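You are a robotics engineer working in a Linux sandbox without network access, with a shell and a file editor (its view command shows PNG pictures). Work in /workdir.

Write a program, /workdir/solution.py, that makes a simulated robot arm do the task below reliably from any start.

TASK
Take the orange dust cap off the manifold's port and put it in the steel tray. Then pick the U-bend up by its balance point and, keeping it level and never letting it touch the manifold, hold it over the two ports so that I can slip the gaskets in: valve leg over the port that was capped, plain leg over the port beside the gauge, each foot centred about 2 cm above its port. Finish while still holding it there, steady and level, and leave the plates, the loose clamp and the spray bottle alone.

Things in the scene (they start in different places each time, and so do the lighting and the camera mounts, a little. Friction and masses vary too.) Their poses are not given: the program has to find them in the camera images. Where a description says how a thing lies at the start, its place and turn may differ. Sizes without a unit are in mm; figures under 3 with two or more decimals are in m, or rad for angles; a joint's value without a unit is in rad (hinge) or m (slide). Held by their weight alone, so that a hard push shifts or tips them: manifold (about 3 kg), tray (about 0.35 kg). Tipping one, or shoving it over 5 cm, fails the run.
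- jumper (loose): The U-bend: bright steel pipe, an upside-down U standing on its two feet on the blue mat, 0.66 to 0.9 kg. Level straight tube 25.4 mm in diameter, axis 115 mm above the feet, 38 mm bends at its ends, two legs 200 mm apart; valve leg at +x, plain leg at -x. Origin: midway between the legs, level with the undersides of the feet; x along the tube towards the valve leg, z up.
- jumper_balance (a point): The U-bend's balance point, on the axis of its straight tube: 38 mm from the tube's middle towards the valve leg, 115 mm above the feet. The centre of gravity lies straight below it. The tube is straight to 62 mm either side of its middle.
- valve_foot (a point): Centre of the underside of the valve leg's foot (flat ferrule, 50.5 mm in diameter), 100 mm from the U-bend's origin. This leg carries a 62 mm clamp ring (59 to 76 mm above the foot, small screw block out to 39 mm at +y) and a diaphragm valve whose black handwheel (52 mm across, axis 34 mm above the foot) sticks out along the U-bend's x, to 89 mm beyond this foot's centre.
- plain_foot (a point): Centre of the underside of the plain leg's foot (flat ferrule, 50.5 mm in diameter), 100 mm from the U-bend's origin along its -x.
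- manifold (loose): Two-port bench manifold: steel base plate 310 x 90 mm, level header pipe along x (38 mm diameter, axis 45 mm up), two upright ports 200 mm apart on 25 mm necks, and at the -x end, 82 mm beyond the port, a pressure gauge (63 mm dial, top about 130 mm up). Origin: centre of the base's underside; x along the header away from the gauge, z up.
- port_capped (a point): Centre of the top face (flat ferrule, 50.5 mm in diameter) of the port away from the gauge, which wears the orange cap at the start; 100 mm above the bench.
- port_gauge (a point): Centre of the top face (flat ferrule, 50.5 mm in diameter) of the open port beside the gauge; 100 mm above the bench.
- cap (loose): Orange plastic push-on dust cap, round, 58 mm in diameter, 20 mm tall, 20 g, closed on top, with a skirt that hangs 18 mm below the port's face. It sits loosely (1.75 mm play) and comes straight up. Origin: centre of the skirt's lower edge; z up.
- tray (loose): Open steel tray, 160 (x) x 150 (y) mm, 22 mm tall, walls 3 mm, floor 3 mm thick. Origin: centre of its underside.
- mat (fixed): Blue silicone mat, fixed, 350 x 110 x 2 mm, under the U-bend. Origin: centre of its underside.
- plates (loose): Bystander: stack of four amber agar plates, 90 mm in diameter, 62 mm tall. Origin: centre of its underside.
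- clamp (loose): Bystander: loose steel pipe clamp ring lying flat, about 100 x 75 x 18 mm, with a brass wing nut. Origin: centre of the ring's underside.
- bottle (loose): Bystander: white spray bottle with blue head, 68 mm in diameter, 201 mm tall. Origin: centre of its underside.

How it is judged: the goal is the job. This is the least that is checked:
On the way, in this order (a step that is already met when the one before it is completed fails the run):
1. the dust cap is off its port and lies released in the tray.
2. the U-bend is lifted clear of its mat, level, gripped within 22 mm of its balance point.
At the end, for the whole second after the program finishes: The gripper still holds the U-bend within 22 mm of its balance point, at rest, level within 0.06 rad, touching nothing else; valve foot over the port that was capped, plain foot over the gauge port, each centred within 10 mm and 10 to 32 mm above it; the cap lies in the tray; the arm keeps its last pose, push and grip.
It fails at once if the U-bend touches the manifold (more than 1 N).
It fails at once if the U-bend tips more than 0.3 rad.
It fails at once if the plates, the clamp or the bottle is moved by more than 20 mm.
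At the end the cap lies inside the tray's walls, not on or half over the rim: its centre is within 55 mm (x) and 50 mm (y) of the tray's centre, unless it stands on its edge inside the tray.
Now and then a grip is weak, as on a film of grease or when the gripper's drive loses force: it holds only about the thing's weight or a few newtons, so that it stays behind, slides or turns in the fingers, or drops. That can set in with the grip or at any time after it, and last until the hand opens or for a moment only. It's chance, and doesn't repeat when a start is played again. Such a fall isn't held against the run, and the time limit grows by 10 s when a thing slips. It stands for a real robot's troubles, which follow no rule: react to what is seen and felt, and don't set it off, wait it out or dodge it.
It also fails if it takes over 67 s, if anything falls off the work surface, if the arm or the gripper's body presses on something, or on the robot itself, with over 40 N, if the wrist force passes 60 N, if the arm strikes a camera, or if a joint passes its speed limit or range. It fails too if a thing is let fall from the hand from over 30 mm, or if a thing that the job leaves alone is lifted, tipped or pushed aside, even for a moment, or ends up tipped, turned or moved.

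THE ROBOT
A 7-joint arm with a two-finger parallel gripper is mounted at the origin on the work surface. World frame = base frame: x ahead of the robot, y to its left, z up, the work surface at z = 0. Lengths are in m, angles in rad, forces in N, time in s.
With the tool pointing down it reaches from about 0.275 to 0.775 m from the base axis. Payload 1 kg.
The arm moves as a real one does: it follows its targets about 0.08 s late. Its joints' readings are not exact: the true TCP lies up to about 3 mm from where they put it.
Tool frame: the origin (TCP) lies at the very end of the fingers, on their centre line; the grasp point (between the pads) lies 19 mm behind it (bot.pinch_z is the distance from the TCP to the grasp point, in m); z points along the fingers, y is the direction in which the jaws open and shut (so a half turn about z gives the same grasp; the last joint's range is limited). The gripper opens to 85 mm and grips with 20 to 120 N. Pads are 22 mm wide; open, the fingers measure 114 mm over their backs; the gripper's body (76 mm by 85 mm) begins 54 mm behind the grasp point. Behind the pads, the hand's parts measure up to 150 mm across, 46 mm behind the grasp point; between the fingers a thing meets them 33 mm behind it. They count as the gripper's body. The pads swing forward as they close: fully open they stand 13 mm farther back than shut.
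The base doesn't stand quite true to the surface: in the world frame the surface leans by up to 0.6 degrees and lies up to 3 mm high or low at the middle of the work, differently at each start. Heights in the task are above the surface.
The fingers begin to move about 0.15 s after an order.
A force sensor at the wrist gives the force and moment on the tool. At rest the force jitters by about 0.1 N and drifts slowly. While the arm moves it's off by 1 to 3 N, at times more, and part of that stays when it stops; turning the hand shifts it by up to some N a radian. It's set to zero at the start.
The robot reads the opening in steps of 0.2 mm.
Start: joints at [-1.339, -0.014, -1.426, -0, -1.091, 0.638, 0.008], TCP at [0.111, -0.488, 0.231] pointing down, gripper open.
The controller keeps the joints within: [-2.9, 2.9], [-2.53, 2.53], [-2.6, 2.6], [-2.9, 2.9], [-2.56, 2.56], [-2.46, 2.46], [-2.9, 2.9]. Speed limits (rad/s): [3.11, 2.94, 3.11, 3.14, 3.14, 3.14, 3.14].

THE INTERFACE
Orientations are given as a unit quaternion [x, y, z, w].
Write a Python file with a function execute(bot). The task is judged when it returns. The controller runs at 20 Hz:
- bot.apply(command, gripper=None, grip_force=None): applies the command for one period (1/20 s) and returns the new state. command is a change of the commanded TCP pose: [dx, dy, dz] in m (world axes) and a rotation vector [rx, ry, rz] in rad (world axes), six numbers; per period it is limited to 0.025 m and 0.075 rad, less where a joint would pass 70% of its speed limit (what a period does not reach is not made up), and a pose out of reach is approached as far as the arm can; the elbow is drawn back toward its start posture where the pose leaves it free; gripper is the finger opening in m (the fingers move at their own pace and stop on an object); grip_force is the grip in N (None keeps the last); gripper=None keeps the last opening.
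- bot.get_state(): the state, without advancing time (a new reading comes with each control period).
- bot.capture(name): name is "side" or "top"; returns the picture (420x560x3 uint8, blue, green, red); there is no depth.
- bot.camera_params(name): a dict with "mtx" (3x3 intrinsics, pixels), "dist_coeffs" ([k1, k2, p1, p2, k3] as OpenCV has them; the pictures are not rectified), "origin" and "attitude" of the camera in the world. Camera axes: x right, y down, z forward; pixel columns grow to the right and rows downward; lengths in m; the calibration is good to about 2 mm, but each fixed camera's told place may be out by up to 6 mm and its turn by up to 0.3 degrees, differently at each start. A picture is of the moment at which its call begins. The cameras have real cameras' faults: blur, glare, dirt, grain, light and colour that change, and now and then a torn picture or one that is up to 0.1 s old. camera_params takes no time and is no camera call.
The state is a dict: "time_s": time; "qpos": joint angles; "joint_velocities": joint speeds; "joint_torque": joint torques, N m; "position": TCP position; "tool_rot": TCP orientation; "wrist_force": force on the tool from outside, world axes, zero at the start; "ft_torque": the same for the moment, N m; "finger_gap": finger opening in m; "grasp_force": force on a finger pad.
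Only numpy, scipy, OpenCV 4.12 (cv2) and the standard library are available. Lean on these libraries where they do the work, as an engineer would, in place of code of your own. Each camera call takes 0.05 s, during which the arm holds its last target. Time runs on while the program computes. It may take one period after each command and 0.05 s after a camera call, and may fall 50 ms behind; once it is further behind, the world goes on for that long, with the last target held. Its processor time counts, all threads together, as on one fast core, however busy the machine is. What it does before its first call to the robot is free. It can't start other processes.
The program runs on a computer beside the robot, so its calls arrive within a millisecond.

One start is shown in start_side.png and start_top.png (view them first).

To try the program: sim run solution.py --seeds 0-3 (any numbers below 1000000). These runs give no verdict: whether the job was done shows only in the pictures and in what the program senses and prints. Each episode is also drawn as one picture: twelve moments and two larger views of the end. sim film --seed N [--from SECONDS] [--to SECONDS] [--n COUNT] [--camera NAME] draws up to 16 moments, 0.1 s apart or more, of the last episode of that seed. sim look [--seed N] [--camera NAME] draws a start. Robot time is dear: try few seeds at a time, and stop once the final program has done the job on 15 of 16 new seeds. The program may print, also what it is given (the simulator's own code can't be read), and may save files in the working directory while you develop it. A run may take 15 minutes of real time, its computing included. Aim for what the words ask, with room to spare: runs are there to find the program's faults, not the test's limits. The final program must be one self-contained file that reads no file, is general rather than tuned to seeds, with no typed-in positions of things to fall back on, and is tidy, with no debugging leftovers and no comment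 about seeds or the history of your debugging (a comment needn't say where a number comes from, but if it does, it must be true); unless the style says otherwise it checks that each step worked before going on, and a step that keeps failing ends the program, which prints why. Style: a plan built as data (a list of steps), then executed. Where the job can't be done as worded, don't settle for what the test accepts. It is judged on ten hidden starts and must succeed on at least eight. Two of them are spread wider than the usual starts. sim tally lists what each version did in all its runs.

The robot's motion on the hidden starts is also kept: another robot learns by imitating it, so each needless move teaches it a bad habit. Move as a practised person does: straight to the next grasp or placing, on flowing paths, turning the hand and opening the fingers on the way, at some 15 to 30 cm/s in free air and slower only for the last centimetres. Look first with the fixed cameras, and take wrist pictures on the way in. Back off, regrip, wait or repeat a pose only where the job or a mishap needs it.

View /workdir/start_side.png

View /workdir/start_top.png

```bash
cd /workdir; ls -la; sim --help; sim run --help; sim look --help; sim film --help; nproc; python3 -c "import cv2,scipy,numpy;print(cv2.__version__,scipy.__version__,numpy.__version__)"; python3 -m pip list 2>/dev/null
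```

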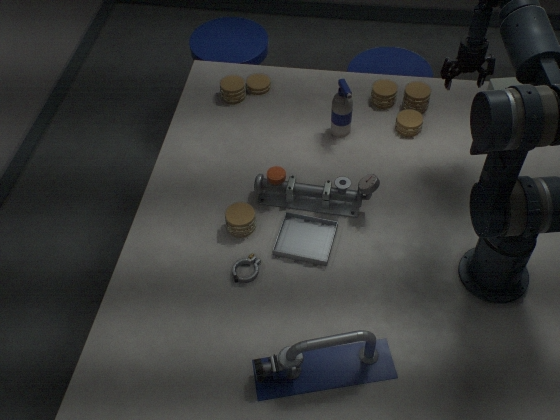

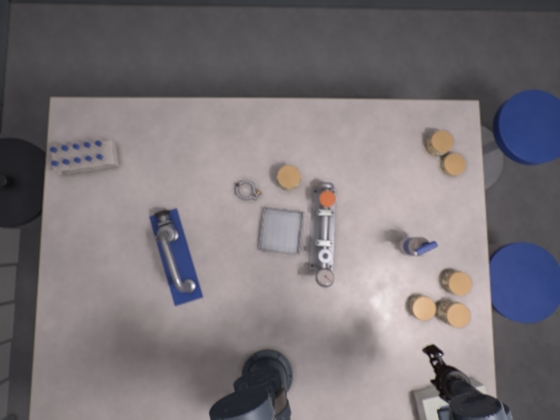

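```text
total 516
drwxr-xr-x  3 agent agent   4096 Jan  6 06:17 .
drwxr-xr-x 23 root  root    4096 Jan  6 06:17 ..
drwxr-xr-x  2 agent agent   4096 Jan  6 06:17 pics
-rw-r--r--  1 agent agent 319117 Jan  1  1970 start_side.png
-rw-r--r--  1 agent agent 194226 Jan  1  1970 start_top.png
usage: sim [-h] {run,look,film,tally} ...

positional arguments:
  {run,look,film,tally}

options:
  -h, --help            show this help message and exit
usage: sim run [-h] [--seeds SEEDS] [--film] program

positional arguments:
  program

options:
  -h, --help     show this help message and exit
  --seeds SEEDS
  --film
usage: sim look [-h] [--seed SEED] [--camera CAMERA]

options:
  -h, --help       show this help message and exit
  --seed SEED
  --camera CAMERA
usage: sim film [-h] [--seed SEED] [--from START] [--to STOP] [--n N]
                [--camera CAMERA]

options:
  -h, --help       show this help message and exit
  --seed SEED
  --from START
  --to STOP
  --n N
  --camera CAMERA
4
4.12.0 1.16.1 2.3.5
```

```bash
cd /workdir; sim look --seed 1; sim look --seed 2 --camera top; ls pics; sim tally
cat > grab.py <<'E'
import numpy as np, cv2, pickle, os, time
def execute(bot):
    s=bot.get_state(); print(s, bot.pinch_z, [a for a in dir(bot) if not a.startswith('_')])
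    d={}
    for n in ('top','side'):
        d[n]=[bot.capture(n) for _ in range(5)]
        d[n+'_p']=bot.camera_params(n); print(d[n+'_p'])
    k=len([f for f in os.listdir('data')])
    pickle.dump(d,open('data/s%02d.pkl'%k,'wb'))
E
mkdir -p data; sim run grab.py --seeds 0
```

```text
picture: /workdir/pics/look_1.png
picture: /workdir/pics/look_2.png
look_1.png
look_2.png
no runs yet
seed 0: ran (1.8 s)
  peaks (forces smoothed over 0.04 s; joint_speed as a share of its limit): {'wrist_N': 0.02, 'joint_speed': 0.0}
  printed:
    {'time_s': 0.0, 'qpos': array([-1.33941478e+00, -1.37575124e-02, -1.42674517e+00,  6.18615709e-05,
           -1.09149264e+00,  6.38362115e-01,  7.62902773e-03]), 'joint_velocities': array([-0.00059189, -0.00021606, -0.00065667, -0.00029865, -0.0002327 ,
            0.00079416,  0.00023753]), 'joint_torque': array([-1.17711138e-01, -3.53601743e+01,  2.90035641e+01, -1.07845261e+00,
            1.97581938e+00, -1.19536228e-02,  6.52929524e-02]), 'position': array([ 0.11091116, -0.48721406,  0.23069951]), 'tool_rot': array([ 7.81632648e-01, -6.23738737e-01, -4.72514805e-04, -4.10044500e-04]), 'wrist_force': array([0., 0., 0.]), 'ft_torque': array([-0.00170759, -0.00110453, -0.00256848]), 'grasp_force': 0.0, 'finger_gap': 0.08542799999999999} 0.0187 ['MotionError', 'apply', 'camera_params', 'capture', 'get_state', 'pinch_z']
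    {'mtx': array([[341.8625 ,   0.     , 283.56   ],
           [  0.     , 341.38125, 212.11625],
           [  0.     ,   0.     ,   1.     ]]), 'dist_coeffs': array([-0.05513,  0.06234, -0.00062,  0.00087, -0.02063]), 'origin': array([ 0.46163065, -0.05728222,  1.28802852]), 'attitude': array([-0.70338547,  0.70871211, -0.03737961,  0.03973408])}
    {'mtx': array([[618.8875,   0.    , 287.8125],
           [  0.    , 618.8875, 217.2875],
           [  0.    ,   0.    ,   1.    ]]), 'dist_coeffs': array([0.0956, 0.    , 0.    , 0.    , 0.    ]), 'origin': array([0.39549855, 1.03007657, 1.45244854]), 'attitude': array([-0.09354521,  0.9381504 , -0.33231825,  0.02622402])}
1 run
```

View /workdir/pics/look_1.png

View /workdir/pics/look_2.png

```bash
cd /workdir; ls -la pics data; python3 -c "
import cv2,pickle,numpy as np
d=pickle.load(open('data/s00.pkl','rb'))
t=np.mean(d['top'],0).astype('uint8');s=np.mean(d['side'],0).astype('uint8')
cv2.imwrite('a.png',cv2.resize(t[130:330,120:400],None,fx=5,fy=5,interpolation=cv2.INTER_CUBIC))
cv2.imwrite('b.png',cv2.resize(s[140:420,180:460],None,fx=4.5,fy=4.5,interpolation=cv2.INTER_CUBIC))
"
```

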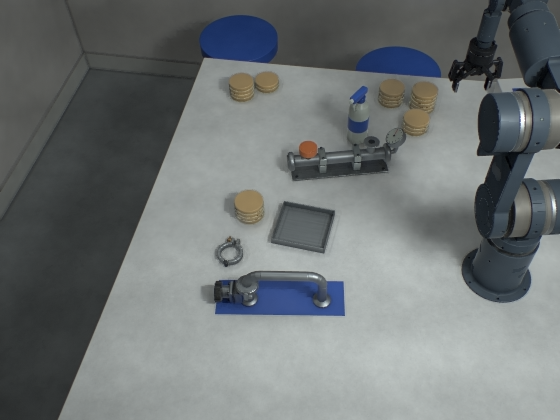

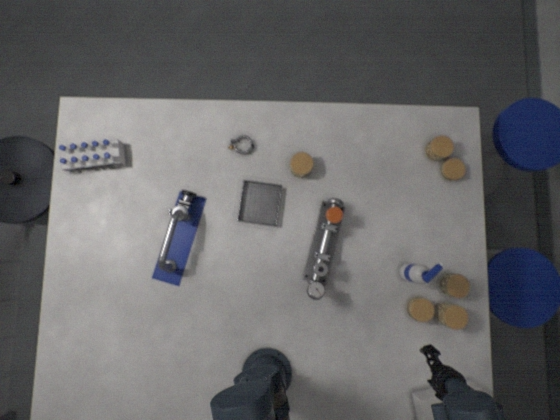

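```text
data:
total 6900
drwxr-xr-x 2 agent agent    4096 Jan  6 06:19 .
drwxr-xr-x 4 agent agent    4096 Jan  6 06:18 ..
-rw-r--r-- 1 agent agent 7057312 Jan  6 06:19 s00.pkl

pics:
total 552
drwxr-xr-x 2 agent agent   4096 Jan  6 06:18 .
drwxr-xr-x 4 agent agent   4096 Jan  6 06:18 ..
-rw-r--r-- 1 agent agent 235735 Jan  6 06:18 look_1.png
-rw-r--r-- 1 agent agent 317804 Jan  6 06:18 look_2.png
```

```bash
cd /workdir; sed -i 's/print(s, bot.pinch_z.*$/pass/; s/; print(d\[n+._p.\])//' grab.py; cat grab.py; sim run grab.py --seeds 1-11 | grep -v peaks; ls data
```

View /workdir/a.png

View /workdir/b.png

```text
import numpy as np, cv2, pickle, os, time
def execute(bot):
    s=bot.get_state(); pass
    d={}
    for n in ('top','side'):
        d[n]=[bot.capture(n) for _ in range(5)]
        d[n+'_p']=bot.camera_params(n)
    k=len([f for f in os.listdir('data')])
    pickle.dump(d,open('data/s%02d.pkl'%k,'wb'))
seed 1: ran (1.8 s)
seed 2: ran (1.8 s)
seed 3: ran (1.8 s)
seed 4: ran (1.8 s)
seed 5: ran (1.8 s)
seed 6: ran (1.8 s)
seed 7: ran (1.8 s)
seed 8: ran (1.8 s)
seed 9: ran (1.8 s)
seed 10: ran (1.8 s)
seed 11: ran (1.8 s)
11 run
s00.pkl
s01.pkl
s02.pkl
s03.pkl
s04.pkl
s05.pkl
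s06.pkl
s07.pkl
s08.pkl
s09.pkl
s10.pkl
s11.pkl
```

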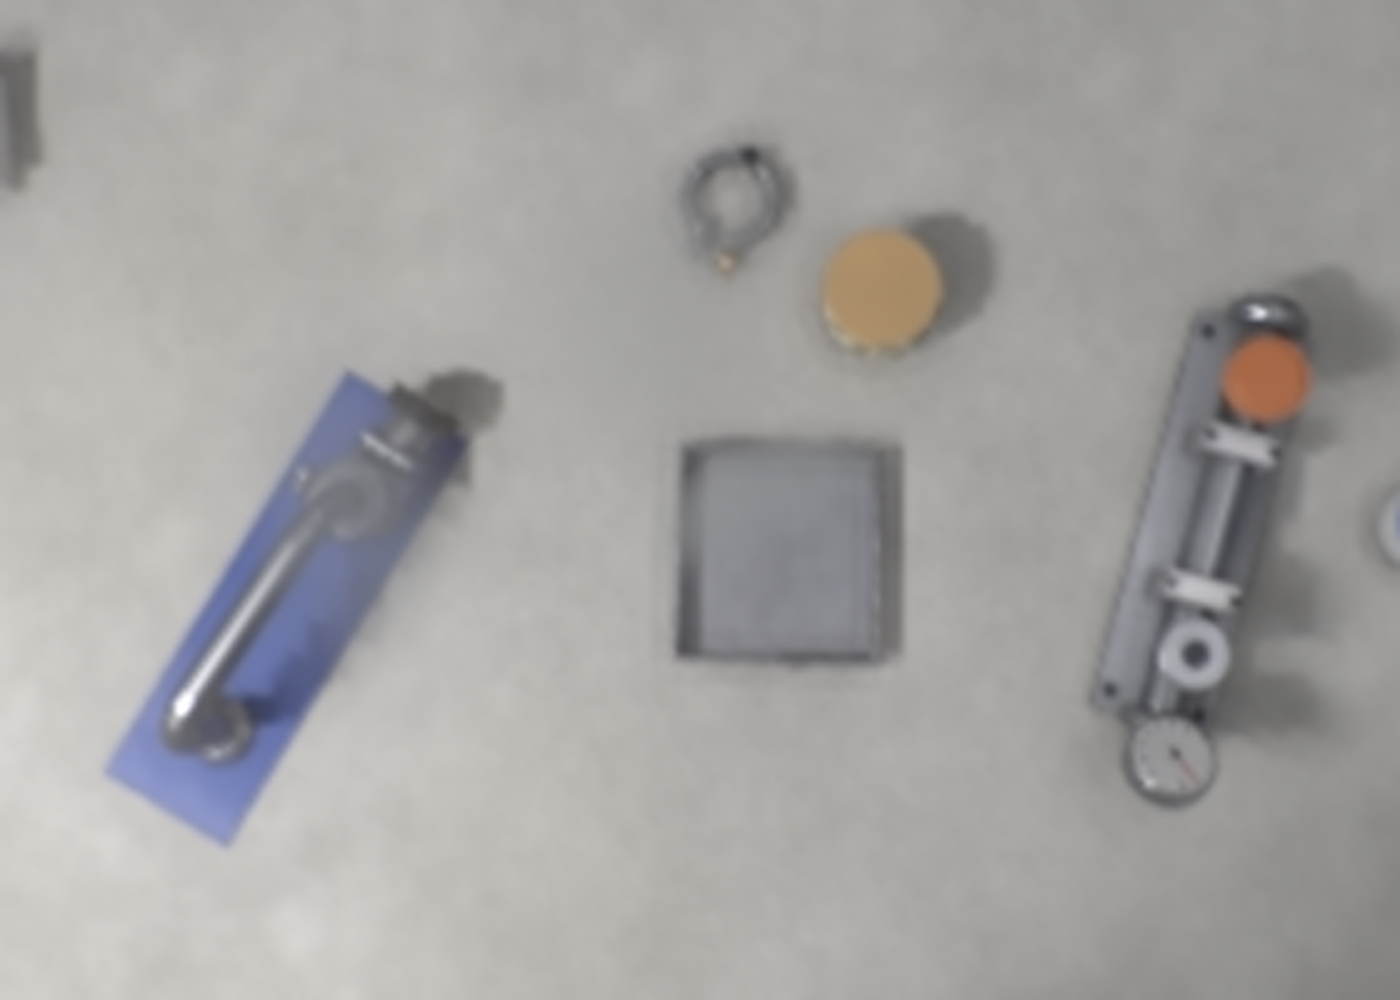

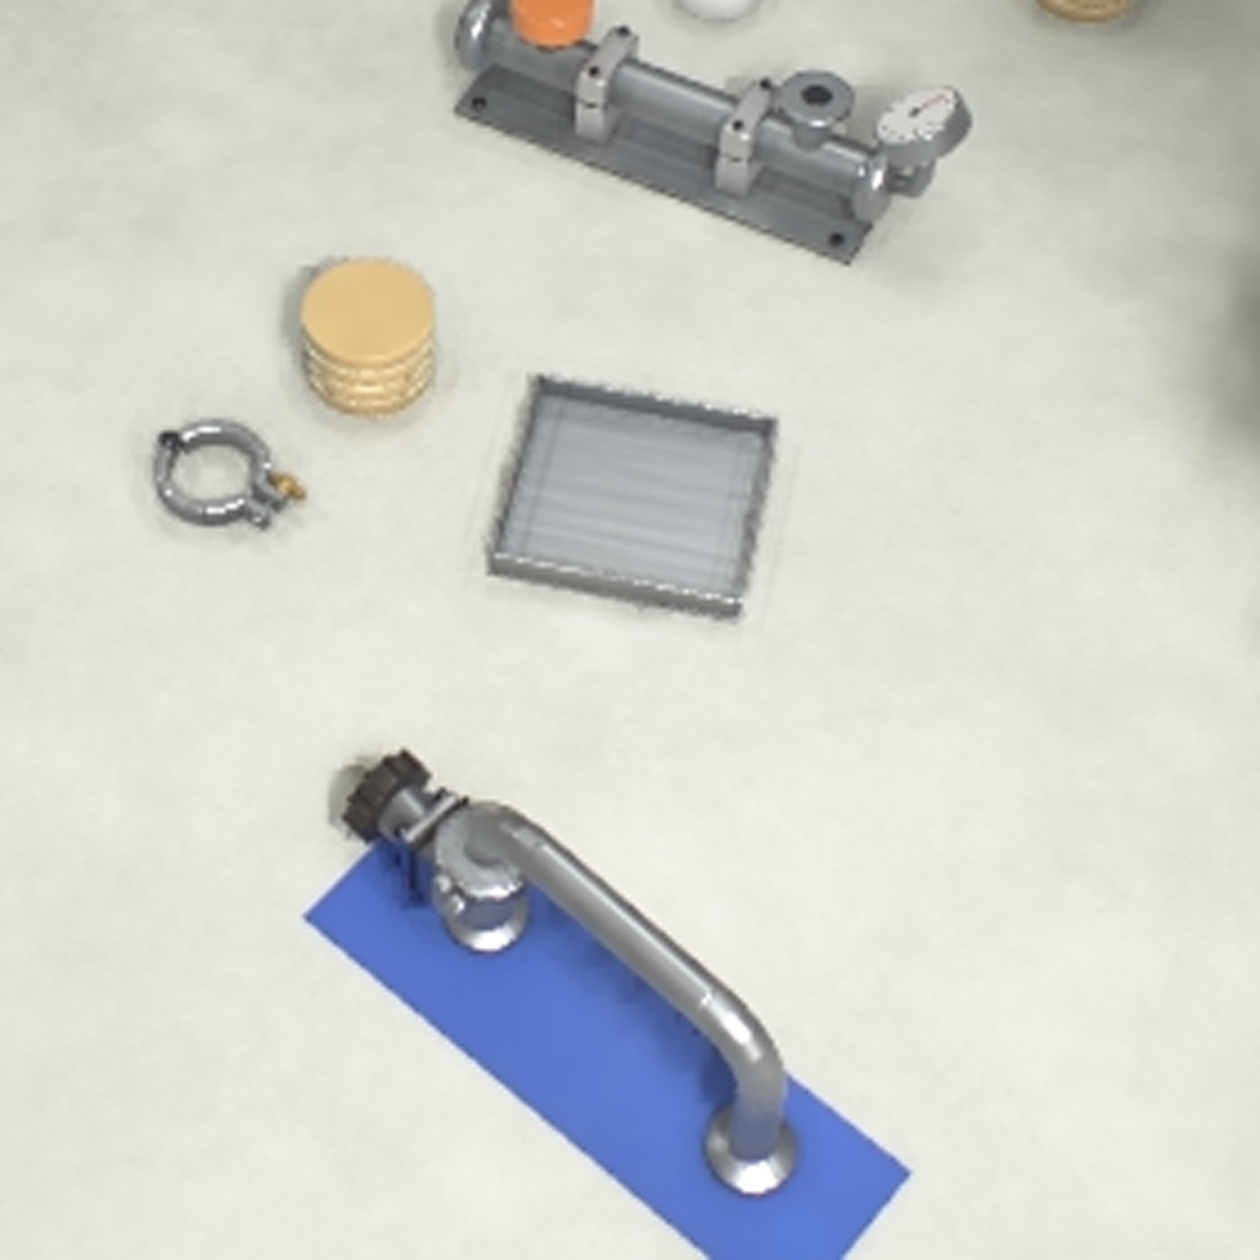

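```bash
cd /workdir; python3 -c "
import cv2,pickle,numpy as np
T=[];S=[]
for i in range(12):
    d=pickle.load(open('data/s%02d.pkl'%i,'rb'))
    T.append(cv2.resize(d['top'][0][110:350,110:450],None,fx=1.5,fy=1.5,interpolation=cv2.INTER_CUBIC));S.append(cv2.resize(d['side'][0][80:420,150:490],None,fx=1.5,fy=1.5,interpolation=cv2.INTER_CUBIC))
    print(i,d['top_p']['origin'],d['side_p']['origin'],d['top_p']['mtx'][0,0],d['side_p']['mtx'][0,0],d['side_p']['dist_coeffs'],[round(float(np.abs(d[n][k].astype(float)-np.median(d[n],0)).mean()),1) for n in ('top','side') for k in range(5)])
cv2.imwrite('a.png',np.vstack([np.hstack(T[i:i+4]) for i in (0,4,8)]))
cv2.imwrite('b.png',np.vstack([np.hstack(S[i:i+4]) for i in (0,4,8)]))
"
```

View /workdir/a.png

View /workdir/b.png

```text
0 [ 0.46163065 -0.05728222  1.28802852] [0.39549855 1.03007657 1.45244854] 341.8625 618.8874999999999 [0.0956 0.     0.     0.     0.    ] [0.7, 0.1, 0.1, 0.1, 0.1, 4.1, 2.1, 0.0, 1.7, 0.5]
1 [ 0.45196938 -0.03249849  1.31325657] [0.38890007 1.04558522 1.48808922] 341.8625 618.8874999999999 [0.0956 0.     0.     0.     0.    ] [1.8, 2.5, 2.3, 1.8, 3.0, 0.3, 0.2, 2.7, 0.2, 0.2]
2 [ 0.45326119 -0.04987462  1.31197865] [0.41841749 1.02714483 1.47567434] 341.8625 618.8874999999999 [0.0956 0.     0.     0.     0.    ] [1.7, 3.4, 3.4, 2.1, 4.5, 2.2, 1.8, 2.0, 3.7, 1.7]
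3 [ 0.45384517 -0.03914217  1.30810713] [0.40654558 1.0536119  1.46003753] 341.8625 618.8874999999999 [0.0956 0.     0.     0.     0.    ] [0.7, 0.2, 0.2, 0.2, 0.2, 2.7, 1.2, 1.9, 2.4, 1.0]
4 [ 0.45534991 -0.04315695  1.30910303] [0.3604566  1.05784106 1.44311543] 341.8625 618.8874999999999 [0.0956 0.     0.     0.     0.    ] [2.8, 1.1, 0.5, 1.5, 0.5, 0.8, 0.4, 0.5, 1.2, 1.2]
5 [ 0.43606416 -0.05919147  1.29049717] [0.37066068 1.02257996 1.47258674] 341.8625 618.8874999999999 [0.0956 0.     0.     0.     0.    ] [0.5, 0.4, 0.6, 0.2, 1.8, 2.5, 1.1, 1.6, 1.9, 0.9]
6 [ 0.49092816 -0.0568289   1.30228434] [0.40584091 1.0376523  1.46286354] 341.8625 618.8874999999999 [0.0956 0.     0.     0.     0.    ] [2.5, 3.6, 2.7, 3.2, 3.5, 7.3, 3.7, 4.7, 6.4, 3.1]
7 [ 0.45502241 -0.03975506  1.29608533] [0.37705658 1.03764888 1.47173445] 341.8625 618.8874999999999 [0.0956 0.     0.     0.     0.    ] [0.1, 1.9, 0.9, 2.2, 0.1, 0.7, 0.7, 0.8, 0.7, 1.8]
8 [ 0.47886647 -0.03032029  1.30360048] [0.41390921 1.04173079 1.48266706] 341.8625 618.8874999999999 [0.0956 0.     0.     0.     0.    ] [2.2, 4.5, 4.4, 2.7, 6.1, 0.2, 1.6, 2.1, 3.3, 0.5]
9 [ 0.44575327 -0.04336865  1.31380185] [0.39623266 1.04092554 1.47934109] 341.8625 618.8874999999999 [0.0956 0.     0.     0.     0.    ] [5.6, 12.7, 11.0, 6.9, 15.8, 22.1, 9.1, 14.4, 16.6, 7.2]
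10 [ 0.46308418 -0.03555307  1.31123066] [0.41820775 1.05990604 1.46289175] 341.8625 618.8874999999999 [0.0956 0.     0.     0.     0.    ] [3.0, 2.7, 2.7, 3.5, 2.7, 1.1, 1.0, 0.8, 1.2, 0.7]
11 [ 0.48973364 -0.05238546  1.31776967] [0.42020734 1.05283083 1.48818094] 341.8625 618.8874999999999 [0.0956 0.     0.     0.     0.    ] [0.5, 0.5, 0.8, 0.5, 0.5, 5.7, 2.3, 3.7, 4.1, 1.8]
```

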